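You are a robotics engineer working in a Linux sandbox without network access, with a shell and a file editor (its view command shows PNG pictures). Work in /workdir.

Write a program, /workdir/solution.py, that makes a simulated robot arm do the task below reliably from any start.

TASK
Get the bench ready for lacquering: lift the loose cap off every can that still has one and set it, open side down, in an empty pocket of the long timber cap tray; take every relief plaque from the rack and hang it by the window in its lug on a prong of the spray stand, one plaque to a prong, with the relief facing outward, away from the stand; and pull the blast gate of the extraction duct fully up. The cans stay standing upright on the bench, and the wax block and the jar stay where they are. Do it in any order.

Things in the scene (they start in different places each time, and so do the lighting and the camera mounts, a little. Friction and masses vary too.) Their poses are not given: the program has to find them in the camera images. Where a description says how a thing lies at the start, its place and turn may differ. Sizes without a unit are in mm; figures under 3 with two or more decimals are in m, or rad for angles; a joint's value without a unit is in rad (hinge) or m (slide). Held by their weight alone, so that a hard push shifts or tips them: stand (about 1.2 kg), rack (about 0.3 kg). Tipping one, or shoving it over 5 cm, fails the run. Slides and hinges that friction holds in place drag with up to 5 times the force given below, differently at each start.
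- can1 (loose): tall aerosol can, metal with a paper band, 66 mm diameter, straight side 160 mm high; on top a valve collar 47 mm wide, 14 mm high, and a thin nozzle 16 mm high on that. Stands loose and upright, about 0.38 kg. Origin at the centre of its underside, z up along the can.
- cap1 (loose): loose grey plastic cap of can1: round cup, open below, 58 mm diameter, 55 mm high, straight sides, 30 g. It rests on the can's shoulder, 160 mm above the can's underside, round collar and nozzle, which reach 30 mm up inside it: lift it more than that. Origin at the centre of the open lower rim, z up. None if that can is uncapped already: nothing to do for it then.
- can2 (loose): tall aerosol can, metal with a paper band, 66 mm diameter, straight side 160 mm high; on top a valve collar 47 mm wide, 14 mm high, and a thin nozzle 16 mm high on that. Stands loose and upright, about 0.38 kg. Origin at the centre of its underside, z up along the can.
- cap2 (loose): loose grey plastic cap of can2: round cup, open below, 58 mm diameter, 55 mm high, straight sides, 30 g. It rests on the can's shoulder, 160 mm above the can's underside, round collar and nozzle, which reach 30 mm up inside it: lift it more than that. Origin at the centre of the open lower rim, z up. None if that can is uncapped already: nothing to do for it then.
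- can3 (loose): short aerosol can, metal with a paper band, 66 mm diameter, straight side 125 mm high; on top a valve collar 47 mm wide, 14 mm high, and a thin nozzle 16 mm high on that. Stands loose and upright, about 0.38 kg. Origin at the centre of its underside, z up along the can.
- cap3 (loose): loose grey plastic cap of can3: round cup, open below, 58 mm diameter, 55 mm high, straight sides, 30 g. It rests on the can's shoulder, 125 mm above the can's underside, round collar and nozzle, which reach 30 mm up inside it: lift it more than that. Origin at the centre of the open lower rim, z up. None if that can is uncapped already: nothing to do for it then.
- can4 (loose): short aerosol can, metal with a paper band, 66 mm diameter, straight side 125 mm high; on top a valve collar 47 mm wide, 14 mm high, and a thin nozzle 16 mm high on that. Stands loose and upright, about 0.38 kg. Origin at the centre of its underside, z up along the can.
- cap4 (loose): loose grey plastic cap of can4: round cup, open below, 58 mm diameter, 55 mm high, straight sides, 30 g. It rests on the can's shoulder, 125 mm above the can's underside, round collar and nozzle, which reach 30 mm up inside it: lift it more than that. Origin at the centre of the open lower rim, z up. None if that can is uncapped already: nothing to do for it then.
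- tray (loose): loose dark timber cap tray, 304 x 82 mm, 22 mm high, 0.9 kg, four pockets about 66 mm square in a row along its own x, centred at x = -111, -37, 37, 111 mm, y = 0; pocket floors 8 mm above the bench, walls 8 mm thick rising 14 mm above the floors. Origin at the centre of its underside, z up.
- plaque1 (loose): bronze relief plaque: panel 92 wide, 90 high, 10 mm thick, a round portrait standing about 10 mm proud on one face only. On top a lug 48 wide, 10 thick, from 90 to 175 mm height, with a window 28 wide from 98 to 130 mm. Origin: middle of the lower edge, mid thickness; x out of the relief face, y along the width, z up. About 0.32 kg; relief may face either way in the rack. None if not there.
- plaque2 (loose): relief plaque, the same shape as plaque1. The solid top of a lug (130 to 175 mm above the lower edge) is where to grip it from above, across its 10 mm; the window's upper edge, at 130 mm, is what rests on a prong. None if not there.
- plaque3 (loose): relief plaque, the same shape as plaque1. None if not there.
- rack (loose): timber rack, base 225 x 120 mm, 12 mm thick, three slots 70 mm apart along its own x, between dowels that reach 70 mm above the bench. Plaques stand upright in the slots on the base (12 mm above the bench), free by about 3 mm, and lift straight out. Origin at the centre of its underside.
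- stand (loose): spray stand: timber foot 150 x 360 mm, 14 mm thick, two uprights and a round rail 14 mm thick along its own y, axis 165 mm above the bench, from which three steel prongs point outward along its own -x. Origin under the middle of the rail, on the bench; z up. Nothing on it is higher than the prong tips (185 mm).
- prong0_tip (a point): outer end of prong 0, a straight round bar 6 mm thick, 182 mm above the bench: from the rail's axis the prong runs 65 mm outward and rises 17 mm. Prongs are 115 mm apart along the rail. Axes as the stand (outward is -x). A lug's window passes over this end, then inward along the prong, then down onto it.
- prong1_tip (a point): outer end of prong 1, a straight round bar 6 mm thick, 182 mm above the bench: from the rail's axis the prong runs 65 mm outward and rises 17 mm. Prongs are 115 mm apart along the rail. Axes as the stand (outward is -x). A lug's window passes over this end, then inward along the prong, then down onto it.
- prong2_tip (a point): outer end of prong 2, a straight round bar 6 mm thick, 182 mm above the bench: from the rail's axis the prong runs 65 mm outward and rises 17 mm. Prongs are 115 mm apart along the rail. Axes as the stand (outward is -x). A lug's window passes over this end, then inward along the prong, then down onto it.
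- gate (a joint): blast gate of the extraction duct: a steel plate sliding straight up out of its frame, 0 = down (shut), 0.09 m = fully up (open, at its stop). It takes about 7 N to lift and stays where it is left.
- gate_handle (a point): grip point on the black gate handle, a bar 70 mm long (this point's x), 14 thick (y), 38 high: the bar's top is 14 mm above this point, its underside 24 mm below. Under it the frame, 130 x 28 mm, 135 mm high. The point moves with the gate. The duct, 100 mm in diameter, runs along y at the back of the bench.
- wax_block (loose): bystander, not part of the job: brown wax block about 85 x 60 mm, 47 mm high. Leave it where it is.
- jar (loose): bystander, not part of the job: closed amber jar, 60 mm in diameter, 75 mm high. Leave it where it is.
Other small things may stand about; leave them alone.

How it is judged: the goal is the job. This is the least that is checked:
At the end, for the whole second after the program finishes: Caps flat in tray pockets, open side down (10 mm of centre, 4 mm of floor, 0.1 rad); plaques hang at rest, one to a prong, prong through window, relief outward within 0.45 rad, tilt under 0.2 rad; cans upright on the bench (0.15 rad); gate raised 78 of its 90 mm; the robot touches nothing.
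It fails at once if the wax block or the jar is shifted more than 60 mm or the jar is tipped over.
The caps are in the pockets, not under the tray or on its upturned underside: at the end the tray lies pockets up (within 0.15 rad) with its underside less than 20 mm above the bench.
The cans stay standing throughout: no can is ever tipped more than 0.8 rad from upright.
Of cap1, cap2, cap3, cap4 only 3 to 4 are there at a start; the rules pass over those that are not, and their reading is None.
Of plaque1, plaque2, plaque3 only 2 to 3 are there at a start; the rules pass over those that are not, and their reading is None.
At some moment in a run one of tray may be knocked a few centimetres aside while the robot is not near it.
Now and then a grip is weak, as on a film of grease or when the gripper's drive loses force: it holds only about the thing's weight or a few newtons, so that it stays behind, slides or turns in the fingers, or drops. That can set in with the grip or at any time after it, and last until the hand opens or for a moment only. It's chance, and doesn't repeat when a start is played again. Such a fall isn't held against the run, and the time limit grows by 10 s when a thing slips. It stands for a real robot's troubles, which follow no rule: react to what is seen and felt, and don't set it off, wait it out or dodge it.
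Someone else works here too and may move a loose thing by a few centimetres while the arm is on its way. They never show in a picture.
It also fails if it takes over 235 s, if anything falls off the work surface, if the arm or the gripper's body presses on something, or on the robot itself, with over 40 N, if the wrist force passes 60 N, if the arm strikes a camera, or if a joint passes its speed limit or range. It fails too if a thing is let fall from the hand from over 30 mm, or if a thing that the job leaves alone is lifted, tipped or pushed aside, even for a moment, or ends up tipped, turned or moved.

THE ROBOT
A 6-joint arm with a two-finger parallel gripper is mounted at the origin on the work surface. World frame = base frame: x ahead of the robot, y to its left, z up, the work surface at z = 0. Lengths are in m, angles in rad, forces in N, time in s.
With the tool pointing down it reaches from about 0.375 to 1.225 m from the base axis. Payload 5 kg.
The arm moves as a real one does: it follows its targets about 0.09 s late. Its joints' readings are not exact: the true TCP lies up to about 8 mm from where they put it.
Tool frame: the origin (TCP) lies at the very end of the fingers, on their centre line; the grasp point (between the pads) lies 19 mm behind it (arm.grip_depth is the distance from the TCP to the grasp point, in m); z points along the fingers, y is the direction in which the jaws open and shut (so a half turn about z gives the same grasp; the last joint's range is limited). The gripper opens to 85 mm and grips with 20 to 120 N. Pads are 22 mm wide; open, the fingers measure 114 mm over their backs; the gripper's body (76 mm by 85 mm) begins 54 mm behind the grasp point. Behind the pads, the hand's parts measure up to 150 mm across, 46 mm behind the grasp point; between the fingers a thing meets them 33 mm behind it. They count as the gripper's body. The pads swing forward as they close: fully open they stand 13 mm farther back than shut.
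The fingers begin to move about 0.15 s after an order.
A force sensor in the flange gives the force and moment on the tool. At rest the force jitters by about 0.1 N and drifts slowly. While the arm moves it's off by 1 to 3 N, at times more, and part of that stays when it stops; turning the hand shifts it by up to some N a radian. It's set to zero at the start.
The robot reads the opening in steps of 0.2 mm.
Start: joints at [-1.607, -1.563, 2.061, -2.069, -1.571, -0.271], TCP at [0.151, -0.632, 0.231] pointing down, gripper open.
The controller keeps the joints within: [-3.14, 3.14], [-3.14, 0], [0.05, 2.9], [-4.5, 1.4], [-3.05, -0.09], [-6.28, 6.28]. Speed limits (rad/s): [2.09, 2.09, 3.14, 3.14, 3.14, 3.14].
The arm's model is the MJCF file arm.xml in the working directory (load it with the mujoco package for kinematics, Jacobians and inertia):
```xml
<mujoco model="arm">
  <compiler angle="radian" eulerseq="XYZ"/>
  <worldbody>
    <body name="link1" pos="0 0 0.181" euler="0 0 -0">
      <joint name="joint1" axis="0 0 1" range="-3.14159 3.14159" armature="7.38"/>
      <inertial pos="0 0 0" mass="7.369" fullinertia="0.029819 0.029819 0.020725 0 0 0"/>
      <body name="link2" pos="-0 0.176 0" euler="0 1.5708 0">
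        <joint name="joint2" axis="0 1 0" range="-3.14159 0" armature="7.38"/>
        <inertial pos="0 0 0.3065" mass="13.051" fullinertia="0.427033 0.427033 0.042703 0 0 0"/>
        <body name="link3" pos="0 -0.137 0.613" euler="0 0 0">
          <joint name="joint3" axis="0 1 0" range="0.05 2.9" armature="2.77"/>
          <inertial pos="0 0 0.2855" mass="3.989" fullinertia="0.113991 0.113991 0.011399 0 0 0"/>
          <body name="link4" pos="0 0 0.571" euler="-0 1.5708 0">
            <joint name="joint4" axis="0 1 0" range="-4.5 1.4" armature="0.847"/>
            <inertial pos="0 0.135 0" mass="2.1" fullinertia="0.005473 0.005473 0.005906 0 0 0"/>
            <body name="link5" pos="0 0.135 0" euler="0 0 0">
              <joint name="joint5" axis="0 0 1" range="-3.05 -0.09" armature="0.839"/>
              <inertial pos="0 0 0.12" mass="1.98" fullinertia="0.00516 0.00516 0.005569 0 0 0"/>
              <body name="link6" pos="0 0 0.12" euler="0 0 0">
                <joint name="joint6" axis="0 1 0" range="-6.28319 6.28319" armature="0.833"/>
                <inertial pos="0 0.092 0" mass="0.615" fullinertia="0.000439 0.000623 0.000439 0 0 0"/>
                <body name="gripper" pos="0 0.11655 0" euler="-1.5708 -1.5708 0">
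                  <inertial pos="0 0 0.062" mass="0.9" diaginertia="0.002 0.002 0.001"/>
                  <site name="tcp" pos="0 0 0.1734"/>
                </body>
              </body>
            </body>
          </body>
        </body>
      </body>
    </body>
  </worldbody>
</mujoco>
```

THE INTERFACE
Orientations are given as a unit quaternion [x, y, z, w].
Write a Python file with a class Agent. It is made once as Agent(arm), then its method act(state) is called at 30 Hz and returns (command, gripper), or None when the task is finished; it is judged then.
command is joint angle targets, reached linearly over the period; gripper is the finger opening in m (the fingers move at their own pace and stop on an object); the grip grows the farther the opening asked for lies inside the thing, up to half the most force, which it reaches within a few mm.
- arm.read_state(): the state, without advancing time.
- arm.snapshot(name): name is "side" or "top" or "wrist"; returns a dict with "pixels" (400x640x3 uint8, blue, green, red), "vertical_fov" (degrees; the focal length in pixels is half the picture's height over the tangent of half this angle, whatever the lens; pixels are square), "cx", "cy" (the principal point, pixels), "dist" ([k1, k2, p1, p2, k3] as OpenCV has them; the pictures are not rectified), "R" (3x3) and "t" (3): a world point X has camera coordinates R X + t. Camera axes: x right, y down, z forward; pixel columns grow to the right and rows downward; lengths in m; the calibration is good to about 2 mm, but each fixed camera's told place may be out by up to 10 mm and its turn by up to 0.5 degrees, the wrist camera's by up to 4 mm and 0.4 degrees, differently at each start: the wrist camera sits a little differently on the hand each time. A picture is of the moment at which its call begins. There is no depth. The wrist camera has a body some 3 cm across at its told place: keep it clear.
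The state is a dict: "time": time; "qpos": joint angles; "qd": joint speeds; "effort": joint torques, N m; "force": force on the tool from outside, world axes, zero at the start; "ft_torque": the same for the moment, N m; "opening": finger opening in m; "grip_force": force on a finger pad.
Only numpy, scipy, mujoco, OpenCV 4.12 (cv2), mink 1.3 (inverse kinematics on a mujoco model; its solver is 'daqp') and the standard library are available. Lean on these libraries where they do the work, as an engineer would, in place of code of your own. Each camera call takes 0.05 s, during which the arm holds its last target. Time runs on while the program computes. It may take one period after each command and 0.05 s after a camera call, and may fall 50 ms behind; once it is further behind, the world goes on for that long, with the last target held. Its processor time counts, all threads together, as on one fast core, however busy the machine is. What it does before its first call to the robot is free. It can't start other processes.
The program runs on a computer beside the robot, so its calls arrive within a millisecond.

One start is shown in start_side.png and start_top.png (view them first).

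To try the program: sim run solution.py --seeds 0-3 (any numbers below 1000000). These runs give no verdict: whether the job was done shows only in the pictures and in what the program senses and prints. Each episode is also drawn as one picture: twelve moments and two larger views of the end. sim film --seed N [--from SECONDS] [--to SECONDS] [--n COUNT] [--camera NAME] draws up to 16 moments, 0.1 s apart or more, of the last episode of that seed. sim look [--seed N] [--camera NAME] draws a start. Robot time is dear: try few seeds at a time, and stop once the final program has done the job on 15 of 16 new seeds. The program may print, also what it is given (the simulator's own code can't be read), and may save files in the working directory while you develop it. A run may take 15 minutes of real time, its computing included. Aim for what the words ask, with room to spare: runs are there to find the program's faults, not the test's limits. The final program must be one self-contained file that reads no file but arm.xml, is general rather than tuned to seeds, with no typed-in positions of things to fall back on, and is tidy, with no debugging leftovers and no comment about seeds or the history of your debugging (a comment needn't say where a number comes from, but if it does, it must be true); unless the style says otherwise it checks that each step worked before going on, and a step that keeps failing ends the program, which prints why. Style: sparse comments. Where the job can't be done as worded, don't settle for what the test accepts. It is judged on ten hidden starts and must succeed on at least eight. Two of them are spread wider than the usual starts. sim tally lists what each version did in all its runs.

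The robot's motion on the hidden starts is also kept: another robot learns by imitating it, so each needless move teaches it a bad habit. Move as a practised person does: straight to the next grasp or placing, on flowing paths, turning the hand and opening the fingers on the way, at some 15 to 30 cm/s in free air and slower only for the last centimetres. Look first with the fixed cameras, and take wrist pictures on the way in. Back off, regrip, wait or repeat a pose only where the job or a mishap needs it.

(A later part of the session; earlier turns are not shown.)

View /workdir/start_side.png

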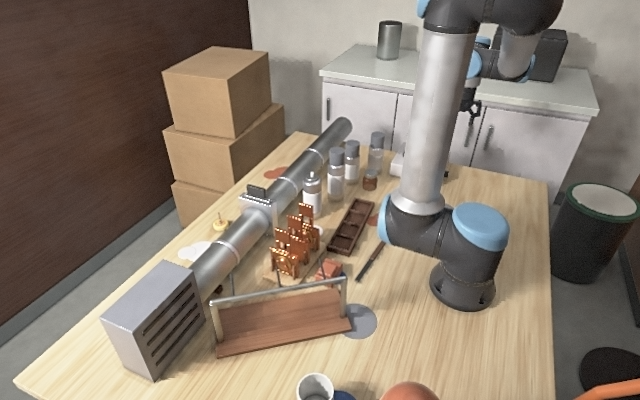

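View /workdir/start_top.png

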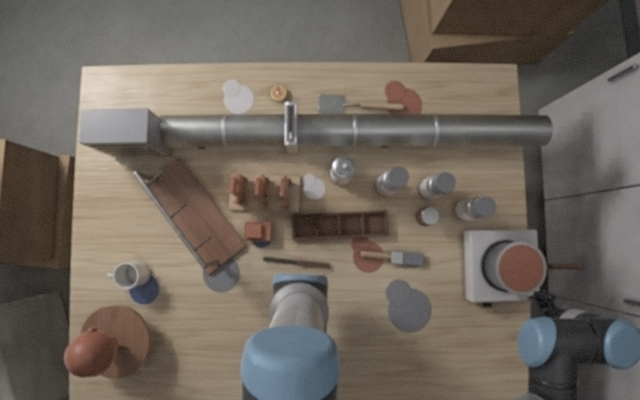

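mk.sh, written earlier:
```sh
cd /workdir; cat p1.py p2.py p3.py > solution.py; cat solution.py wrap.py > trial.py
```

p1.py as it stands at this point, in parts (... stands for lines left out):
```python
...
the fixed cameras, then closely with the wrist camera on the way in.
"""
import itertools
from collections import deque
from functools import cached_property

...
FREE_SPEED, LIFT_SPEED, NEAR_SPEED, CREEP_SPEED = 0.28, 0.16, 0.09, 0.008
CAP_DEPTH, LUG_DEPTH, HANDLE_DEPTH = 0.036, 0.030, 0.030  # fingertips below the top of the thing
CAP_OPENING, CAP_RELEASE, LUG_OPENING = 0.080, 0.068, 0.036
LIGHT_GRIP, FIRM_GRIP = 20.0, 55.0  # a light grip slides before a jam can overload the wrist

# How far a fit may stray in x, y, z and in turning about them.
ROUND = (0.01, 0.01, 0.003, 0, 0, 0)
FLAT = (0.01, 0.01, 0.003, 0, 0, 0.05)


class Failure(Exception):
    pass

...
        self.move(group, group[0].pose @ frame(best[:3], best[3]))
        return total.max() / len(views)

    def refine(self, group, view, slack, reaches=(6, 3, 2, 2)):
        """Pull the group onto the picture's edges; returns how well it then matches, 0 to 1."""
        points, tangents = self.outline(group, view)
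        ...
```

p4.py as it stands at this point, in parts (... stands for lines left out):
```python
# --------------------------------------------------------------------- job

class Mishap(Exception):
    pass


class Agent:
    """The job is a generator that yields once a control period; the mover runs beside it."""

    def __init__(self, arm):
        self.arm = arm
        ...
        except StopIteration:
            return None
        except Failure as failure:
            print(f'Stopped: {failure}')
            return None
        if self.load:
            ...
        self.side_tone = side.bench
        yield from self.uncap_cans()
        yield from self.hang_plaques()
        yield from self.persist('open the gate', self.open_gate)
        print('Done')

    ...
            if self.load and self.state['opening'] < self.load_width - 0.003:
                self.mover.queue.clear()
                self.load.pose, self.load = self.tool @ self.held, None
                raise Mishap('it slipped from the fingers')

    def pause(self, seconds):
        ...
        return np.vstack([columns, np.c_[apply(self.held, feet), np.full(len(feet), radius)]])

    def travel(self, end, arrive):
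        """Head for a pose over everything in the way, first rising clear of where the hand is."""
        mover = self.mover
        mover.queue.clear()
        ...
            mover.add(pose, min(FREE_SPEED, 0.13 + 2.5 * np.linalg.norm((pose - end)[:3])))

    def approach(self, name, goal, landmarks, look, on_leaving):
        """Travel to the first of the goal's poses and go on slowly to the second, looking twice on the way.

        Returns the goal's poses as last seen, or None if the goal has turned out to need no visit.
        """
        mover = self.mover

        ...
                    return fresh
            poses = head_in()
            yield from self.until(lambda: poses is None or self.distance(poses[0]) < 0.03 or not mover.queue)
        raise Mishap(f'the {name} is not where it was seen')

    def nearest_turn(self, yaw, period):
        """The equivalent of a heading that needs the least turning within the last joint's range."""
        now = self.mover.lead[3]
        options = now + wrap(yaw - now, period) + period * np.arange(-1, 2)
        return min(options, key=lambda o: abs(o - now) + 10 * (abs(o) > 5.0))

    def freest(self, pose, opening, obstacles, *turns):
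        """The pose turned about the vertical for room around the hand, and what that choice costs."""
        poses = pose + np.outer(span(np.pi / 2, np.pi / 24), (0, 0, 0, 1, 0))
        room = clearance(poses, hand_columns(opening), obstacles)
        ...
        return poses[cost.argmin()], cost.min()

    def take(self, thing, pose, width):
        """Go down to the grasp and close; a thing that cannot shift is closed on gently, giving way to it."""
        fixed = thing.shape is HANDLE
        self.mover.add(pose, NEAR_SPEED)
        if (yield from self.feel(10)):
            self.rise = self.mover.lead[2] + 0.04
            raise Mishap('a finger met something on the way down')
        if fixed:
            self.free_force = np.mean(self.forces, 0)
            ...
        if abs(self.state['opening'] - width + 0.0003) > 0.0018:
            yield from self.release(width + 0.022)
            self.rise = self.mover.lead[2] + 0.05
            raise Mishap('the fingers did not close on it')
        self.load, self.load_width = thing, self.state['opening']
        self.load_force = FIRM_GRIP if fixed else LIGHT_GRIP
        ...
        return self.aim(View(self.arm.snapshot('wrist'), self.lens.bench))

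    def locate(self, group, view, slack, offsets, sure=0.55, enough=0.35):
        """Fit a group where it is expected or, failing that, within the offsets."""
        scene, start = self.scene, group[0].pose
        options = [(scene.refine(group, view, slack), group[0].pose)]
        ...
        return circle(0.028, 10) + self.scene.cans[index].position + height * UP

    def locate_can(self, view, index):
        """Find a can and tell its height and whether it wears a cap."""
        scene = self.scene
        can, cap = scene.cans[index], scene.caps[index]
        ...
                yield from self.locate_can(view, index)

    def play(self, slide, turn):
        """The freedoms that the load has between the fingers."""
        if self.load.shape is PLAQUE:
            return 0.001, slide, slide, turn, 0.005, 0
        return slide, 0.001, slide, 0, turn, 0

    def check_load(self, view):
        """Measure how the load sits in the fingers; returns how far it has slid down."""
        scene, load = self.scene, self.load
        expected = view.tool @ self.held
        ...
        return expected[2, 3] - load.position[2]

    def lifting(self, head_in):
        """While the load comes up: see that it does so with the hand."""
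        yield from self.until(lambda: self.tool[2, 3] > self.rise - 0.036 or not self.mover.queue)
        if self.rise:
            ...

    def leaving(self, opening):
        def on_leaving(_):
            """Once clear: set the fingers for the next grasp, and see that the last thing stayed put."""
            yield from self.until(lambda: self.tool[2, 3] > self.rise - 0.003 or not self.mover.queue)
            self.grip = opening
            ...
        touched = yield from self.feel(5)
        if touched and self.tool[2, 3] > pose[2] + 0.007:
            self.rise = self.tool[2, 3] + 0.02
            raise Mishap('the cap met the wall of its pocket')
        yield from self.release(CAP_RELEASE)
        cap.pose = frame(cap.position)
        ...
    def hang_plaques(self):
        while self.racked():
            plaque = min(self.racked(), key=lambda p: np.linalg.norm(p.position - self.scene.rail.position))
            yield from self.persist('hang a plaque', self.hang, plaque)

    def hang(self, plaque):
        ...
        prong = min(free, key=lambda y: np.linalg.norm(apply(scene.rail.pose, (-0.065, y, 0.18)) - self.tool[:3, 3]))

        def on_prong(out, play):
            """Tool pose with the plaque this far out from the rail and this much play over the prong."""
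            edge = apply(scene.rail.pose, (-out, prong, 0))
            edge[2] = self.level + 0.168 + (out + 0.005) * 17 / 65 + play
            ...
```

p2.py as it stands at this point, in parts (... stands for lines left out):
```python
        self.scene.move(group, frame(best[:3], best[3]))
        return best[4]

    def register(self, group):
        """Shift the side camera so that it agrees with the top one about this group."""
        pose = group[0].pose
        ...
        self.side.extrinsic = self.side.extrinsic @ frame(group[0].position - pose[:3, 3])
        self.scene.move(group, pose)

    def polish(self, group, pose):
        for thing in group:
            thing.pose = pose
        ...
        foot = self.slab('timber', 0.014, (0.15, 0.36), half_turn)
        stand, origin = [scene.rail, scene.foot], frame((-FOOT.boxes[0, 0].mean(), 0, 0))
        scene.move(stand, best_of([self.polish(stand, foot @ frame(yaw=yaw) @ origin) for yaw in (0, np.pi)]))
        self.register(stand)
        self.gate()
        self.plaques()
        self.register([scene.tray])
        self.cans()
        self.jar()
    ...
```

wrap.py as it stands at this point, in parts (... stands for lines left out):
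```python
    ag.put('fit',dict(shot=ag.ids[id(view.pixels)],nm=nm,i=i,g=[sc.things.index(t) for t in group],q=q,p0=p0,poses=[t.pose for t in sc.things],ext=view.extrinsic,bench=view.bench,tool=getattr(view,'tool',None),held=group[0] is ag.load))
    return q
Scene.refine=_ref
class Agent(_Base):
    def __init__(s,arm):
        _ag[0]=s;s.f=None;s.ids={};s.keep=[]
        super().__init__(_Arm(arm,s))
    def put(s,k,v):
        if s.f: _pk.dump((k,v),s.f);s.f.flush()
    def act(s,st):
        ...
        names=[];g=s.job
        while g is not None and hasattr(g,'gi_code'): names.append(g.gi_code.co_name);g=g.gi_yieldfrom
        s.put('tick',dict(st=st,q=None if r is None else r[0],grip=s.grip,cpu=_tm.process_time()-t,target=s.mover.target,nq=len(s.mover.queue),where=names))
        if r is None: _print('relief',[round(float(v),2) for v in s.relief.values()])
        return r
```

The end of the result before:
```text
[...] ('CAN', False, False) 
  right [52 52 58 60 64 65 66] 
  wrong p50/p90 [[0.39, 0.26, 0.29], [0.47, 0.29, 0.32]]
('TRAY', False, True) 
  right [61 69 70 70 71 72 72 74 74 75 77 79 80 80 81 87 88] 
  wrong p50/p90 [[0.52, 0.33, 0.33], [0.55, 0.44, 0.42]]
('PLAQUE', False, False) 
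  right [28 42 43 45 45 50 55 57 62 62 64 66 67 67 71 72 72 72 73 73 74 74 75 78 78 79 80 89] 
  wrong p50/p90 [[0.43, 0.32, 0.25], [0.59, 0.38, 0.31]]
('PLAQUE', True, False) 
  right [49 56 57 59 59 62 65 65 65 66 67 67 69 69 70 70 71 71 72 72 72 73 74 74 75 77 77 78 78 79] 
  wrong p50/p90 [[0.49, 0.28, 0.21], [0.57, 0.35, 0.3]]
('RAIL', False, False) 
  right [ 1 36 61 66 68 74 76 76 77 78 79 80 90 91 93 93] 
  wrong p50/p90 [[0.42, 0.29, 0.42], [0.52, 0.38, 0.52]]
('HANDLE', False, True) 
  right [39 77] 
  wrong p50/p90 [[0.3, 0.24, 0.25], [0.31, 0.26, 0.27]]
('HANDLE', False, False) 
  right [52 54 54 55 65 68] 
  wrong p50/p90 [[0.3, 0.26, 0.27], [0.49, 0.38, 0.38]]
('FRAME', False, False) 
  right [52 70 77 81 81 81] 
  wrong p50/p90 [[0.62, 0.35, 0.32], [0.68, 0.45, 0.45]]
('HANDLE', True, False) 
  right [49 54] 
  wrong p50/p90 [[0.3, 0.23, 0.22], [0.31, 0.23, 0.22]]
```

```bash
cd /workdir && cp p4.py p4_old.py && python - <<'E'
s=open('p1.py').read()
s=s.replace("""FLAT = (0.01, 0.01, 0.003, 0, 0, 0.05)
""","""FLAT = (0.01, 0.01, 0.003, 0, 0, 0.05)
LEANING = (0.01, 0.01, 0.003, 0.01, 0.01, 0.05)
SURE, ENOUGH = 0.6, 0.45  # qualities of fit
""")
s=s.replace("""class Failure(Exception):
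    pass
""","""class Mishap(Exception):
    \"\"\"A step went wrong and can be tried again.\"\"\"


class Failure(Exception):
    \"\"\"The job cannot go on.\"\"\"
""")
s=s.replace("""    def refine(self, group, view, slack""","""    def register(self, group, view):
        \"\"\"Shift a fixed camera so that it agrees with what is known of this group.\"\"\"
        pose = group[0].pose
        self.search(group, [view], grid(span(0.03, 0.003), span(0.03, 0.003), [0], [0]))
        view.extrinsic = view.extrinsic @ frame(group[0].position - pose[:3, 3])
        self.move(group, pose)

    def refine(self, group, view, slack""")
open('p1.py','w').write(s)
s=open('p2.py').read()
a=s.index("    def register(");b=s.index("    def polish(")
s=s[:a]+s[b:]
s=s.replace("self.register(stand)","scene.register(stand, self.side)").replace("self.register([scene.tray])","scene.register([scene.tray], self.side)")
open('p2.py','w').write(s)
E
cat > p4.py <<'E'
# --------------------------------------------------------------------- job

class Agent:
    """The job is a generator that yields once a control period; the mover runs beside it."""

    def __init__(self, arm):
        self.arm = arm
        self.scene, self.mover = Scene(), Mover()
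        self.grip = 0.085
        self.forces = deque(maxlen=10)
        self.load = self.held = self.load_width = self.seat = None
        self.free_force = None  # while set, the hand gives way sideways
        self.rise = 0.0  # height to reach before moving sideways
        self.level = 0.0  # where the arm's readings put the bench
        self.pockets, self.prongs = {}, {}
        self.checked, self.strays = set(), set()
        self.relief = {plaque: 0.0 for plaque in self.scene.plaques}  # evidence that it is on the +x face
        self.views = deque(maxlen=2)
        self.job = self.run()

    def act(self, state):
        self.sense(state)
        self.forces.append(np.array(state['force']))
        try:
            slip = self.slip() if self.load else None
            if slip:
                self.job.throw(slip)
            else:
                next(self.job)
        except StopIteration:
            return None
        except Failure as failure:
            print(f'Stopped: {failure}')
            return None
        if self.load and self.load.shape is CAP:
            self.grip_lightly()
        if self.free_force is not None:
            self.mover.give(1e-5 * np.clip(self.forces[-1] - self.free_force, -30, 30)[:2])
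        return self.mover.step(), self.grip

    def sense(self, state):
        self.state = state
        self.tool, self.upper_arm = self.mover.frames(state['qpos'])

    def run(self):
        self.survey()
        mishaps = Counter()
        while task := self.next_task():
            what, step, thing = task
            try:
                yield from step(thing)
            except Mishap as mishap:
                mishaps[thing] += 1
                print(f'Trying to {what}: {mishap}')
                self.free_force = None
                if isinstance(mishap, Slip):
                    yield from self.let_go()
                if mishaps[thing] > 5:
                    raise Failure(f'could not {what}: {mishap}')
        print('Done')

    def survey(self):
        scene = self.scene
        self.mover.start(self.state['qpos'])
        top, self.side, self.lens = (View(self.arm.snapshot(name)) for name in ('top', 'side', 'wrist'))
        correction, quality = wrist_correction(self.lens, self.tool, self.state['opening'])
        self.mount = self.lens.extrinsic @ self.tool @ (correction if quality > 0.3 else frame())
        scene.upper_arm.pose = self.upper_arm
        Survey(scene, top, self.side).everything()
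        scene.upper_arm.pose = None

    def next_task(self):
        scene = self.scene

        def from_stand(thing):
            return np.linalg.norm(thing.position - scene.rail.position)

        if self.load:
            if self.load.shape is CAP:
                return 'set a cap in the tray', self.place_cap, self.load
            return 'hang a plaque', self.place_plaque, self.load
        for thing in self.strays:
            return 'find a fallen thing', self.find, thing
        waiting = [(cap.pose is not None, from_stand(can), i) for i, (can, cap) in enumerate(zip(scene.cans, scene.caps))
                   if cap not in self.pockets and (cap.pose is not None or can not in self.checked)]
        if waiting:
            return 'take a cap', self.pick_cap, scene.caps[max(waiting)[2]]
        for plaque in self.prongs:
            if self.relief[plaque] < 0:
                return 'turn a plaque round', self.unhang, plaque
        if self.racked():
            return 'take a plaque', self.pick_plaque, min(self.racked(), key=from_stand)
        if scene.handle not in self.checked:
            return 'open the gate', self.open_gate, scene.handle

    # -- gripping and feeling

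    def grip_lightly(self):
        force, opening = self.state['grip_force'], self.state['opening']
        if force < 5:
            self.grip = self.load_width - 0.005
        else:
            self.grip = max(self.grip, opening - 0.0013) + 2e-6 * (force - LIGHT_GRIP)

    def over_seat(self):
        return np.linalg.norm((self.tool - self.seat)[:2, 3]) < 0.006

    def slip(self):
        if self.state['opening'] < self.load_width - 0.0015:
            return Slip('it slipped from the fingers')
        if self.state['grip_force'] < LIGHT_GRIP * (0.4 if self.load.shape is CAP else 1) and self.over_seat():
            return Slip('the grip went weak')

    def let_go(self):
        """After a slip: leave the thing where it came from if the hand is still there, else it has to be found."""
        thing, mover = self.load, self.mover
        self.aim_hand()
        self.load = None
        if self.over_seat():
            mover.halt(mover.target)
            if self.state['opening'] > self.load_width - 0.0015:
                mover.add(lifted(mover.lead, min(0, self.seat[2, 3] + 0.02 - mover.lead[2])), LIFT_SPEED)
                yield from self.until(lambda: self.tool[2, 3] < self.seat[2, 3] + 0.024)
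            if thing.shape is not HANDLE:
                thing.pose = self.seat_pose
        else:
            mover.queue.clear()
            self.strays.add(thing)
        yield from self.release(self.load_width + 0.022)
        self.rise = 0.0

    @staticmethod
    def until(condition):
        while not condition():
            yield

    def pause(self, seconds):
        end = self.state['time'] + seconds
        yield from self.until(lambda: self.state['time'] >= end)

    def distance(self, pose):
        return np.linalg.norm(self.tool[:3, 3] - pose[:3])

    def stop(self, back):
        self.mover.halt(np.r_[self.tool[:3, 3] + back, self.mover.target[3:]])

    def feel(self, limit, direction=UP, done=None):
        """Go on with the queued motion unless something pushes back; returns whether it did."""
        base = np.mean(self.forces, 0)

        def touched():
            return (self.forces[-1] - base) @ direction > limit

        yield from self.until(lambda: touched() or (done() if done else self.mover.resting))
        if touched():
            self.stop(0.0003 * direction)
        return touched()

    def take(self, thing, pose, width, meanwhile=()):
        """Go down to the grasp and close; a thing that cannot shift is closed on gently, giving way to it."""
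        self.mover.add(pose, NEAR_SPEED)
        if (yield from self.feel(10)):
            self.rise = self.mover.lead[2] + 0.04
            raise Mishap('a finger met something on the way down')
        if thing.shape is HANDLE:
            self.free_force = np.mean(self.forces, 0)
            self.grip = width + 0.008
            while self.grip > width - 0.002:
                self.grip -= 0.001
                yield
        self.grip = width - 0.004
        end = self.state['time'] + 0.8
        yield
        yield from meanwhile
        yield from self.until(lambda: self.state['time'] > end or
                              (self.state['grip_force'] > 10 and self.state['opening'] < width + 0.001))
        yield
        if abs(self.state['opening'] - width + 0.0003) > 0.0018:
            yield from self.release(width + 0.022)
            self.rise = self.mover.lead[2] + 0.05
            raise Mishap('the fingers did not close on it')
        self.load, self.load_width, self.seat = thing, self.state['opening'], self.tool
        self.held = np.linalg.inv(self.tool) @ thing.pose
        self.held[1, 3] = 0
        view = self.look()
        if thing.shape is not HANDLE and self.scene.refine([thing], view, self.play(0.004, 0.02)) > ENOUGH:
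            self.held = np.linalg.inv(view.tool) @ thing.pose
        thing.pose = self.seat_pose = view.tool @ self.held

    def release(self, opening, meanwhile=()):
        self.aim_hand()
        self.load, self.grip = None, min(opening, 0.085)
        end, enough = self.state['time'] + 1.0, self.state['opening'] + 0.002
        yield from meanwhile
        yield from self.until(lambda: self.state['opening'] > enough or self.state['time'] > end)

    # -- finding the way

    def obstacles(self, *ignored):
        scene, rows = self.scene, []

        def wall(pose, a, b, radius, top):
            rows.append([*apply(pose, [a, b])[:, :2].ravel(), radius, top])

        origin = np.zeros(3)
        for can in scene.cans:
            if can not in ignored:
                wall(can.pose, origin, origin, 0.033, can.position[2])
                wall(can.pose, origin, origin, 0.024, can.position[2] + 0.014)
                wall(can.pose, origin, origin, 0.007, can.position[2] + 0.030)
                if can not in self.checked:
                    wall(can.pose, origin, origin, 0.042, max(CAN_HEIGHTS) + CAP_HEIGHT)
        for thing in scene.caps + scene.plaques:
            if thing.pose is not None and thing is not self.load and thing not in ignored:
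                if thing.shape is CAP:
                    wall(thing.pose, origin, origin, 0.029, thing.position[2] + CAP_HEIGHT)
                else:
                    wall(thing.pose, (0, -0.036, 0), (0, 0.036, 0), 0.013, thing.position[2] + 0.09)
                    wall(thing.pose, (0, -0.02, 0), (0, 0.02, 0), 0.006, thing.position[2] + PLAQUE_HEIGHT)
        if scene.jar.pose is not None:
            wall(scene.jar.pose, origin, origin, 0.033, 0.075)
        wall(scene.duct.pose, (0, -0.8, 0), (0, 0.8, 0), 0.05, 0.115)
        wall(scene.frame.pose, (-0.055, 0, 0), (0.055, 0, 0), 0.02, 0.135)
        wall(scene.handle.pose, (-0.03, 0, 0), (0.03, 0, 0), 0.008, scene.handle.position[2])
        wall(scene.rail.pose, (0, -0.17, 0), (0, 0.17, 0), 0.008, 0.174)
        for y in PRONGS:
            wall(scene.rail.pose, (0, y, 0), (-0.065, y, 0), 0.003, 0.187)
        return np.array(rows)

    def columns(self):
        columns = hand_columns(max(self.grip, self.state['opening']))
        if self.load is None:
            return columns
        if self.load.shape is CAP:
            feet, radius = [(0, 0, 0)], 0.029
        else:
            feet, radius = grid([0], span(0.036, 0.018), [0]), 0.013
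        return np.vstack([columns, np.c_[apply(self.held, feet), np.full(len(feet), radius)]])

    def travel(self, end, arrive):
        """Head for a pose over everything in the way, first rising clear of where the hand is."""
        mover = self.mover
        mover.queue.clear()
        climb = max(0, self.rise - mover.lead[2])
        start = lifted(mover.lead, climb)
        mover.add(start, LIFT_SPEED)
        for pose in arch(start, end, self.columns(), self.obstacles(), min(climb, 0.02), arrive):
            mover.add(pose, min(FREE_SPEED, 0.13 + 2.5 * np.linalg.norm((pose - end)[:3])))

    def approach(self, name, goal, landmarks, look, on_leaving):
        """Travel to the first of the goal's poses and go on slowly to the second, looking twice on the way.

        Returns the goal's poses as last seen, or None if the goal has turned out to need no visit.
        """
        mover = self.mover

        def head_in():
            poses = goal()
            if poses is not None:
                outer, inner = poses[:2]
                self.travel(outer, 0.02 if (outer - inner)[2] > np.linalg.norm((outer - inner)[:2]) else 0)
                mover.add(inner, NEAR_SPEED)
            return poses

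        def in_view():
            return self.distance(poses[0]) < 0.15 and self.in_sight(self.aim(self.lens), landmarks())

        poses = head_in()
        yield from on_leaving(head_in)
        yield from self.until(lambda: self.tool[2, 3] > self.rise - 0.003 or not mover.queue)
        self.rise = 0.0
        poses = poses if goal() is not None else None
        yield from self.until(lambda: poses is None or len(mover.queue) < 6 or in_view())
        if poses is not None and len(mover.queue) >= 6 and (yield from look()):
            poses = head_in()
        for _ in range(3):
            if poses is None:
                return None
            yield from self.until(lambda: len(mover.queue) <= 1)
            yield from self.pause(0.12)
            if (yield from look()):
                fresh = goal()
                if fresh is not None and np.abs((fresh[0] - poses[0]) * (1, 1, 0.5, 0.03, 0.05)).max() < 0.008:
                    mover.queue.clear()
                    mover.add(fresh[1], NEAR_SPEED)
                    return fresh
            poses = head_in()
            yield from self.until(lambda: poses is None or self.distance(poses[0]) < 0.03 or not mover.queue)
        raise Mishap(f'the {name} is not where it was seen')

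    def nearest_turn(self, yaw, period):
        """The equivalent of a heading that needs the least turning within the last joint's range."""
        now = self.mover.lead[3]
        options = now + wrap(yaw - now, period) + period * np.arange(-1, 2)
        return min(options, key=lambda o: abs(o - now) + 10 * (abs(o) > 5.0))

    def freest(self, pose, opening, obstacles, *turns):
        """The pose turned about the vertical for room around the hand, and what that choice costs."""
        poses = pose + np.outer(span(np.pi / 2, np.pi / 24), (0, 0, 0, 1, 0))
        room = clearance(poses, hand_columns(opening), obstacles)
        cost = 150 * np.maximum(0.012 - room, 0) + 15 * np.maximum(0.025 - room, 0)
        cost += np.mean([np.abs(poses[:, 3] - yaw) for yaw in (pose[3], *turns)], 0) / 2
        return poses[cost.argmin()], cost.min()

    # -- looking

    def aim_hand(self):
        self.scene.place_hand(self.tool, self.state['opening'])
        if self.load:
            self.load.pose = self.tool @ self.held

    def aim(self, view):
        view.tool, view.opening = self.tool, self.state['opening']
        view.extrinsic = self.mount @ np.linalg.inv(self.tool)
        self.aim_hand()
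        return view

    def look(self):
        self.sense(self.arm.read_state())
        return self.aim(View(self.arm.snapshot('wrist'), self.lens.bench))

    def look_from_side(self, group):
        self.aim_hand()
        view = View(self.arm.snapshot('side'), self.side.bench)
        view.edge_map(1.5)
        yield
        self.scene.register(group, view)
        yield
        return view

    def locate(self, group, view, slack, offsets, sure=SURE, enough=ENOUGH):
        """Fit a group where it is expected or, failing that, within the offsets."""
        scene, start = self.scene, group[0].pose
        options = [(scene.refine(group, view, slack), group[0].pose)]
        yield
        if options[0][0] < sure:
            scene.move(group, start)
            view.edge_map(2.5)
            yield
            scene.search(group, [view], offsets, 2.5)
            yield
            turns = span(0.02, 0.02) if slack[5] else [0]
            nearby = grid(span(0.004, 0.001), span(0.004, 0.001), span(0.003, 0.003), turns)
            scene.search(group, [view], nearby[(nearby[:, :3] * ~offsets[:, :3].any(0) * (1, 1, 0) == 0).all(1)], 1.0)
            yield
            options.append((scene.refine(group, view, slack, (3, 2, 2)), group[0].pose))
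        quality, pose = max(options, key=lambda option: option[0])
        scene.move(group, pose if quality >= enough else start)
        return quality >= enough

    def in_sight(self, view, points, share=0.8):
        return self.scene.visible(view, points).mean() > share

    def play(self, slide, turn):
        """The freedoms that the load has between the fingers."""
        if self.load.shape is PLAQUE:
            return 0.002, slide, slide, turn, 0.015, 0
        return slide, 0.001, slide, 0, turn / 4, 0

    def check_load(self, view):
        """Measure how the load sits in the fingers; returns how far it has slid down."""
        scene, load = self.scene, self.load
        expected = view.tool @ self.held
        load.pose = expected
        unmoved = scene.refine([load], view, self.play(0.001, 0.01), (3, 2, 2))
        load.pose = expected
        yield
        if unmoved > SURE:
            return 0.0
        across = [span(0.012, 0.002), [0]][::-1 if load.shape is PLAQUE else 1]
        offsets = grid(*across, np.arange(-0.034, 0.012, 0.002), [0])
        if not (yield from self.locate([load], view, self.play(0.005, 0.1), offsets, 1, max(0.5, unmoved + 0.12))):
            return 0.0
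        self.held = np.linalg.inv(view.tool) @ load.pose
        return expected[2, 3] - load.position[2]

    def lifting(self, head_in):
        """While the load comes up: see that it does so with the hand."""
        yield from self.until(lambda: self.tool[2, 3] > self.rise - 0.036 or not self.mover.queue)
        if self.rise:
            view = self.look()
            slid = yield from self.check_load(view)
            if slid > 0.003:
                self.rise += slid
                head_in()
            if self.load.shape is PLAQUE:
                yield from self.read_rack(view)

    def leaving(self, opening):
        def on_leaving(_):
            """Once clear: set the fingers for the next grasp, and see that the last thing stayed put."""
            yield from self.until(lambda: self.tool[2, 3] > self.rise - 0.003 or not self.mover.queue)
            self.grip = opening
            for places, check in ((self.pockets, self.in_pocket), (self.prongs, self.on_stand)):
                for thing in set(places) - self.checked:
                    if not (yield from check(thing)):
                        del places[thing]
                        self.strays.add(thing)
                        raise Mishap('the last thing is not where it was put')
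                    if self.relief.get(thing, 0) < 0:
                        raise Mishap('the last plaque faces the stand')
                    self.checked.add(thing)
        return on_leaving

    def find(self, thing):
        pose = np.r_[thing.position[:2], 0.33, self.mover.lead[3], 0]
        self.travel(pose, 0)
        yield from self.until(lambda: self.mover.resting)
        self.look()
        self.arm.snapshot('side')
        self.arm.snapshot('top')
        raise Failure('a thing has fallen')

    # -- caps

    def can_top(self, can, cap):
        return circle(0.028, 10) + can.position + (0.032 if cap.pose is None else CAP_HEIGHT) * UP

    def locate_can(self, view, can, cap):
        """Find a can and tell its height and whether it wears a cap."""
        scene = self.scene
        before = can.pose, cap.pose

        def group():
            return [can] if cap.pose is None else [can, cap]

        def fit():
            quality = scene.refine(group(), view, ROUND)
            lid = apply(can.pose, CAP.patches['plain'])
            lid = lid[scene.visible(view, lid)]
            plain = len(lid) > 14 and view.sample(view.colour('plain'), view.project(lid)[None]).mean() > 0.72
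            apart = all(np.linalg.norm((can.position - c.position)[:2]) > 0.05 for c in scene.cans if c is not can)
            return quality * (len(lid) > 14 and plain == (cap.pose is not None) and apart), can.pose, cap.pose

        options = [fit()]
        for height, capped in itertools.product(CAN_HEIGHTS, (True, False)) if options[0][0] < 0.52 else ():
            can.pose, cap.pose = before
            yield
            can.pose = frame((*before[0][:2, 3], height + 0.002))
            cap.pose = can.pose if capped else None
            scene.search(group(), [view], grid(span(0.048, 0.004), span(0.048, 0.004), [0], [0]), 2.5)
            options.append(fit())
        quality, *poses = max(options, key=lambda option: option[0])
        can.pose, cap.pose = poses if quality > ENOUGH else before
        if quality > ENOUGH:
            self.checked.add(can)
        yield
        return quality > ENOUGH

    def glance(self):
        """Use the pictures taken on the way in to check the other cans in them."""
        scene = self.scene
        while self.views:
            view = self.views.popleft()
            for can, cap in zip(scene.cans, scene.caps):
                scene.place_hand(view.tool, view.opening)
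                if can not in self.checked and self.in_sight(view, self.can_top(can, cap)):
                    yield from self.locate_can(view, can, cap)

    def pick_cap(self, cap):
        can = self.scene.cans[self.scene.caps.index(cap)]
        yaw = self.mover.lead[3]
        placing = self.choose_pocket(cap, can.position)[1][3]

        def goal():
            if can in self.checked and cap.pose is None:
                return None
            height = can.position[2] if can in self.checked else max(CAN_HEIGHTS)
            pose = np.r_[can.position[:2], height + CAP_HEIGHT - CAP_DEPTH, yaw, 0]
            return from_above(self.freest(pose, CAP_OPENING, self.obstacles(can, cap), placing)[0], CAP_DEPTH)

        def look():
            self.views.append(self.look())
            return (yield from self.locate_can(self.views[-1], can, cap))

        poses = yield from self.approach('can', goal, lambda: self.can_top(can, cap), look, self.leaving(CAP_OPENING))
        if poses is None:
            return
        pose = poses[-1]
        cap.pose = frame(cap.position, pose[3])
        yield from self.take(cap, pose, 0.058, self.glance())
        self.level = cap.position[2] - min(CAN_HEIGHTS, key=lambda h: abs(h - can.position[2]))
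        self.rise = pose[2] + 0.042

    def pocket_floor(self, pocket):
        return np.r_[apply(self.scene.tray.pose, (pocket, 0, 0))[:2], self.level + POCKET_FLOOR]

    def over_pocket(self, pocket, yaw, obstacles):
        pose = np.r_[self.pocket_floor(pocket) + (CAP_HEIGHT - CAP_DEPTH) * UP, yaw, 0]
        return self.freest(pose, CAP_RELEASE, obstacles)

    def choose_pocket(self, cap, source):
        free = [x for x in POCKETS if x not in self.pockets.values()]
        obstacles = self.obstacles(cap)
        options = [self.over_pocket(x, self.mover.lead[3], obstacles) for x in free]
        sources = [source] + [c.position for c in self.scene.caps
                              if c is not cap and c.pose is not None and c not in self.pockets]
        costs = [[cost + 20 * np.sum((pose[:2] - s[:2]) ** 2) for pose, cost in options] for s in sources[:len(free)]]
        best = linear_sum_assignment(costs)[1][0]
        return free[best], options[best][0]

    def place_cap(self, cap):
        tray = self.scene.tray
        pocket, first = self.choose_pocket(cap, self.tool[:3, 3])

        def goal():
            pose = self.over_pocket(pocket, first[3], self.obstacles())[0]
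            pose[:3] += self.pocket_floor(pocket) - (tool_frame(pose) @ self.held)[:3, 3]
            return from_above(pose, 0.017)

        def look():
            view = self.look()
            yield from self.check_load(view)
            offsets = grid(span(0.05, 0.005), span(0.05, 0.005), [0], span(0.15, 0.05))
            return (yield from self.locate([tray, *self.pockets], view, FLAT, offsets, enough=0.5))

        def rim():
            return apply(tray.pose, grid(span(0.05, 0.025) + 0.6 * pocket, (-0.041, 0.041), [0.022]))

        pose = (yield from self.approach('tray', goal, rim, look, self.lifting))[-1]
        self.mover.add(lifted(pose, 0.0015), 0.06)
        self.mover.add(lifted(pose, -0.003), CREEP_SPEED)
        touched = yield from self.feel(5)
        if touched and self.tool[2, 3] > pose[2] + 0.007:
            self.rise = self.tool[2, 3] + 0.02
            raise Mishap('the cap met the wall of its pocket')
        yield from self.release(CAP_RELEASE)
        cap.pose = frame(cap.position)
        self.pockets[cap] = pocket
        self.rise = cap.position[2] + CAP_HEIGHT + 0.012

    def in_pocket(self, cap):
        offsets = grid(span(0.008, 0.002), span(0.008, 0.002), [0], [0])
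        found = yield from self.locate([cap], self.look(), ROUND, offsets, 0.5)
        return found and np.abs(cap.position - self.pocket_floor(self.pockets[cap])).max() < 0.009

    # -- plaques

    def racked(self):
        return [p for p in self.scene.plaques if p.pose is not None and p not in self.prongs and p is not self.load]

    @staticmethod
    def lug_top(plaque):
        return apply(plaque.pose, grid((-0.005, 0.005), span(0.024, 0.012), [PLAQUE_HEIGHT]))

    def read_relief(self, view, plaque):
        """The portrait has a gilt ring, yellower than the lug; the back has none."""
        eye = apply(np.linalg.inv(plaque.pose), view.eye)
        side, slant = np.sign(eye[0]), abs(unit(eye - 0.045 * UP)[0])
        ring = np.vstack([circle(r, 24) for r in (0.021, 0.025, 0.029)])[:, [2, 0, 1]] + (0.007 * side, 0, 0.046)
        lug = np.vstack([grid([0.005 * side], span(0.016, 0.004), np.arange(0.134, 0.168, 0.008)),
                         grid([0.005 * side], (-0.019, 0.019), np.arange(0.094, 0.134, 0.003))])
        ring, lug = (points[self.scene.visible(view, points)] for points in (apply(plaque.pose, ring), apply(plaque.pose, lug)))
        if slant > 0.16 and len(ring) > 20 and len(lug) > 10:
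            red, yellow, _ = view.tones
            ring_tone, lug_tone = (view.sample(yellow - red, view.project(points)[None]) for points in (ring, lug))
            gilt = np.percentile(ring_tone, 65) - np.median(lug_tone)
            self.relief[plaque] += side * np.clip(gilt - 0.085, -0.06, 0.15) * min(slant, 0.35) * len(ring)

    def read_rack(self, view):
        offsets = grid(span(0.012, 0.004), span(0.016, 0.004), [0], span(0.08, 0.08))
        for plaque in self.racked():
            if self.in_sight(view, self.lug_top(plaque), 0.5):
                if (yield from self.locate([plaque], view, LEANING, offsets, enough=0.55)):
                    self.read_relief(view, plaque)

    def read_from_side(self, plaque, others):
        """Returns whether the side camera finds the plaque where it should be."""
        view = yield from self.look_from_side([plaque, *others])
        pose = plaque.pose
        self.scene.search([plaque], [view], grid(span(0.006, 0.003), span(0.008, 0.002), [0], [0]), 1.0)
        found = self.scene.refine([plaque], view, LEANING, (2, 2)) > ENOUGH
        if found:
            self.read_relief(view, plaque)
        plaque.pose = pose
        return found

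    def grasp_lug(self, plaque, group):
        scene = self.scene

        def goal():
            grasp = apply(plaque.pose, (0, 0, PLAQUE_HEIGHT - LUG_DEPTH))
            return from_above(np.r_[grasp, self.nearest_turn(heading(plaque.pose) + np.pi / 2, np.pi), 0], LUG_DEPTH)

        def look():
            view = self.look()
            pose = plaque.pose
            found = scene.refine([plaque], view, LEANING) > SURE
            yield
            if not found:
                plaque.pose = pose
                before = [thing.pose for thing in group]
                scene.search(group, [view], grid(span(0.05, 0.005), span(0.05, 0.005), [0], span(0.16, 0.08)), 2.5)
                yield
                offsets = grid(span(0.012, 0.004), span(0.02, 0.004), [0], span(0.08, 0.08))
                found = yield from self.locate([plaque], view, LEANING, offsets, enough=0.5)
                for thing, pose in zip(group, before) if not found else ():
                    thing.pose = pose
            if found:
                self.read_relief(view, plaque)
            return found

        poses = yield from self.approach('plaque', goal, lambda: self.lug_top(plaque), look, self.leaving(LUG_OPENING))
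        yield from self.take(plaque, poses[-1], 0.010, self.read_from_side(plaque, group[1:]))
        if self.relief[plaque] < 0:
            self.held = self.held @ frame(yaw=np.pi)
            plaque.pose = self.seat_pose = self.seat_pose @ frame(yaw=np.pi)
            self.relief[plaque] *= -1

    def pick_plaque(self, plaque):
        yield from self.grasp_lug(plaque, [plaque] + [p for p in self.racked() if p is not plaque])
        self.level = apply(plaque.pose, (0, 0, 0.130))[2] - 0.130 - RACK_FLOOR
        self.rise = self.mover.lead[2] + 0.068

    def unhang(self, plaque):
        self.checked.add(plaque)
        self.relief[plaque] *= -1
        plaque.pose = plaque.pose @ frame(yaw=np.pi)
        raise Failure('a plaque faces the stand')
        yield

    def place_plaque(self, plaque):
        scene, mover = self.scene, self.mover
        free = [y for y in PRONGS if y not in self.prongs.values()]
        prong = min(free, key=lambda y: np.linalg.norm(apply(scene.rail.pose, (-0.065, y, 0.18)) - self.tool[:3, 3]))

        def on_prong(out, play):
            """Tool pose with the plaque this far out from the rail and this much play over the prong."""
            edge = apply(scene.rail.pose, (-out, prong, 0))
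            edge[2] = self.level + 0.168 + (out + 0.005) * 17 / 65 + play
            yaw = heading(scene.rail.pose) + np.pi + np.sign(heading(self.held)) * np.pi / 2
            pose = np.r_[0, 0, 0, self.nearest_turn(yaw, 2 * np.pi), 0]
            pose[:3] = edge - apply(tool_frame(pose) @ self.held, (0, 0, 0.130))
            return pose

        def bar():
            return apply(scene.rail.pose, np.linspace((-0.01, prong, 0.171), (-0.065, prong, 0.185), 9))

        def look():
            view = self.look()
            yield from self.check_load(view)
            offsets = grid(span(0.048, 0.004), span(0.048, 0.004), [0], span(0.08, 0.04))
            found = yield from self.locate([scene.rail, *self.prongs], view, FLAT, offsets, 0.7, 0.55)
            scene.foot.pose = scene.rail.pose
            return found

        yield from self.approach('stand', lambda: (on_prong(0.112, 0.013), on_prong(0.082, 0.013)), bar, look,
                                 self.lifting)
        mover.add(on_prong(0.022, 0.012), NEAR_SPEED)
        mover.add(on_prong(0.016, 0.002), 0.04)
        mover.add(on_prong(0.016, -0.006), CREEP_SPEED)
        if (yield from self.feel(6, -scene.rail.pose[:3, 0], lambda: len(mover.queue) <= 1)):
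            mover.add(on_prong(0.112, 0.013), NEAR_SPEED)
            yield from self.until(lambda: not mover.queue)
            raise Mishap('the lug met the end of the prong')
        yield from self.feel(3.5)
        yield from self.release(0.028)
        self.prongs[plaque] = prong
        self.rise = mover.lead[2] + LUG_DEPTH + 0.012

    def on_stand(self, plaque):
        return self.read_from_side(plaque, [self.scene.rail, self.scene.foot])

    # -- gate

    def locate_handle(self, view):
        scene = self.scene
        offsets = grid(span(0.02, 0.002), span(0.02, 0.002), [0.003], [0])
        if not (yield from self.locate([scene.frame], view, (0.01, 0.01, 0.003, 0, 0, 0.02), offsets)):
            return False
        scene.handle.pose = scene.frame.pose @ frame((scene.handle.position[2] - scene.frame.position[2]) * UP)
        heights = np.arange(HANDLE_SHUT - 0.006, HANDLE_OPEN + 0.008, 0.002) - scene.handle.position[2]
        return (yield from self.locate([scene.handle], view, (0.0005, 0.002, 0.005, 0, 0, 0),
                                       grid([0], span(0.002, 0.002), heights, [0]), enough=0.4))

    def open_gate(self, handle):
        scene, mover = self.scene, self.mover

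        def goal():
            pose = np.r_[handle.position - HANDLE_DEPTH * UP, self.nearest_turn(heading(handle.pose), np.pi), 0]
            return from_above(pose, HANDLE_DEPTH)

        def top():
            return apply(handle.pose, grid(span(0.035, 0.01), (-0.007, 0.007), [0]))

        def remaining():
            return HANDLE_OPEN + scene.frame.position[2] - handle.position[2]

        poses = yield from self.approach('gate', goal, top, lambda: self.locate_handle(self.look()), self.leaving(0.03))
        yield from self.take(handle, poses[-1], 0.014)
        travel = remaining()
        end = lifted(mover.lead, travel)
        pulls = []

        def at_stop(margin):
            return pulls[-1] > 48 or (len(pulls) > 20 and pulls[-1] > np.median(pulls[10:]) + margin)

        def pull(margin, done):
            while True:
                pulls.append(self.free_force[2] - self.forces[-1][2])
                if at_stop(margin) or done():
                    return at_stop(margin)
                yield

        mover.add(lifted(end, -min(travel, 0.014)), 0.09)
        mover.add(lifted(end, -min(travel, 0.007)), 0.025)
        stopped = yield from pull(8, lambda: not mover.queue)
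        if not stopped:
            drag = np.median(pulls[len(pulls) // 2:])
            mover.add(lifted(mover.lead, 0.022), np.interp(drag, (15, 35), (0.009, 0.005)))
            stopped = yield from pull(5, lambda: mover.resting)
        self.stop(-0.0005 * UP)
        self.free_force = None
        yield from self.release(0.03)
        mover.add(lifted(mover.lead, HANDLE_DEPTH + 0.025), LIFT_SPEED)
        yield from self.until(lambda: mover.resting)
        felt = remaining()
        seen = remaining() if (yield from self.locate_handle(self.look())) else felt
        print('gate', stopped, felt, seen, np.median(pulls))
        if not stopped or min(felt, seen) > 0.006 or seen > 0.012:
            raise Mishap('the gate is not at its stop')
        self.checked.add(handle)
E
python - <<'E'
s=open('/workdir/p1.py').read()
s=s.replace("from collections import deque","from collections import Counter, deque")
s=s.replace('''class Failure(Exception):''','''class Slip(Mishap):
    pass


class Failure(Exception):''')
s=s.replace("LIGHT_GRIP, FIRM_GRIP = 20.0, 55.0  # a light grip slides before a jam can overload the wrist","LIGHT_GRIP = 20.0  # lets a jammed cap slide before it can overload the wrist")
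open('/workdir/p1.py','w').write(s)
s=open('/workdir/wrap.py').read()
s=s.replace("class Agent(_Base):\n","""class Agent(_Base):
    def read_relief(s,v,p):
        b=s.relief[p];super().read_relief(v,p)
        if s.relief[p]!=b: s.ev.setdefault(s.scene.plaques.index(p),[]).append('%s%.1f'%('w' if hasattr(v,'tool') else 's',(s.relief[p]-b)*np.sign(p.pose[1,0])))
""").replace("s.keep=[]\n","s.keep=[];s.ev={}\n").replace("[round(float(v),2) for v in s.relief.values()]","s.ev")
open('/workdir/wrap.py','w').write(s)
E
sh mk.sh && sim run trial.py --seeds 4-7
```

```text
seed 4: ran (52.44 s, 1.71 s of it while the program computed)
  peaks (forces smoothed over 0.04 s; joint_speed as a share of its limit): {'wrist_N': 21.46, 'joint_speed': 0.58}
  printed:
    log 2cd0
     51.14 gate True 0.0018764296530061064 0.0034687880027379214 10.921738201659583
     51.14 Done
    relief {0: ['w-1.9', 's-1.4', 's-1.5'], 1: ['w1.3', 'w3.5', 's0.5', 's-1.5']}
seed 5: ran (12.97 s, 2.38 s of it while the program computed)
  peaks (forces smoothed over 0.04 s; joint_speed as a share of its limit): {'wrist_N': 14.04, 'joint_speed': 0.32}
  printed:
    log d33b
      8.28 Trying to set a cap in the tray: the cap met the wall of its pocket
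     10.59 Trying to take a cap: the last thing is not where it was put
     11.53 Stopped: a thing has fallen
    relief {}
seed 6: ran (24.44 s, 1.99 s of it while the program computed)
  peaks (forces smoothed over 0.04 s; joint_speed as a share of its limit): {'wrist_N': 56.72, 'joint_speed': 0.6}; upsets: ['tray knocked at 8.9 s']
  printed:
    log f730
      8.16 Trying to set a cap in the tray: the cap met the wall of its pocket
     12.06 Trying to set a cap in the tray: the tray is not where it was seen
     15.04 Trying to set a cap in the tray: the cap met the wall of its pocket
     16.96 Trying to set a cap in the tray: the cap met the wall of its pocket
     18.36 Trying to set a cap in the tray: the cap met the wall of its pocket
     22.06 Trying to take a cap: the last thing is not where it was put
     22.99 Stopped: a thing has fallen
    relief {}
seed 7: ran (52.82 s, 1.9 s of it while the program computed)
  peaks (forces smoothed over 0.04 s; joint_speed as a share of its limit): {'wrist_N': 22.61, 'joint_speed': 0.58}; upsets: ['tray knocked at 11.4 s']
  printed:
    log cad8
     51.52 gate True -3.663060515218808e-05 0.001561150721209048 14.305152176438805
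     51.52 Done
    relief {0: ['s2.0', 's-1.5'], 1: ['w3.2', 'w3.8', 's1.2', 's-1.5']}
seed 4 drawn, picture: /workdir/pics/film_26_4.png
seed 5 drawn, picture: /workdir/pics/film_26_5.png
seed 6 drawn, picture: /workdir/pics/film_26_6.png
seed 7 drawn, picture: /workdir/pics/film_26_7.png
4 run
```

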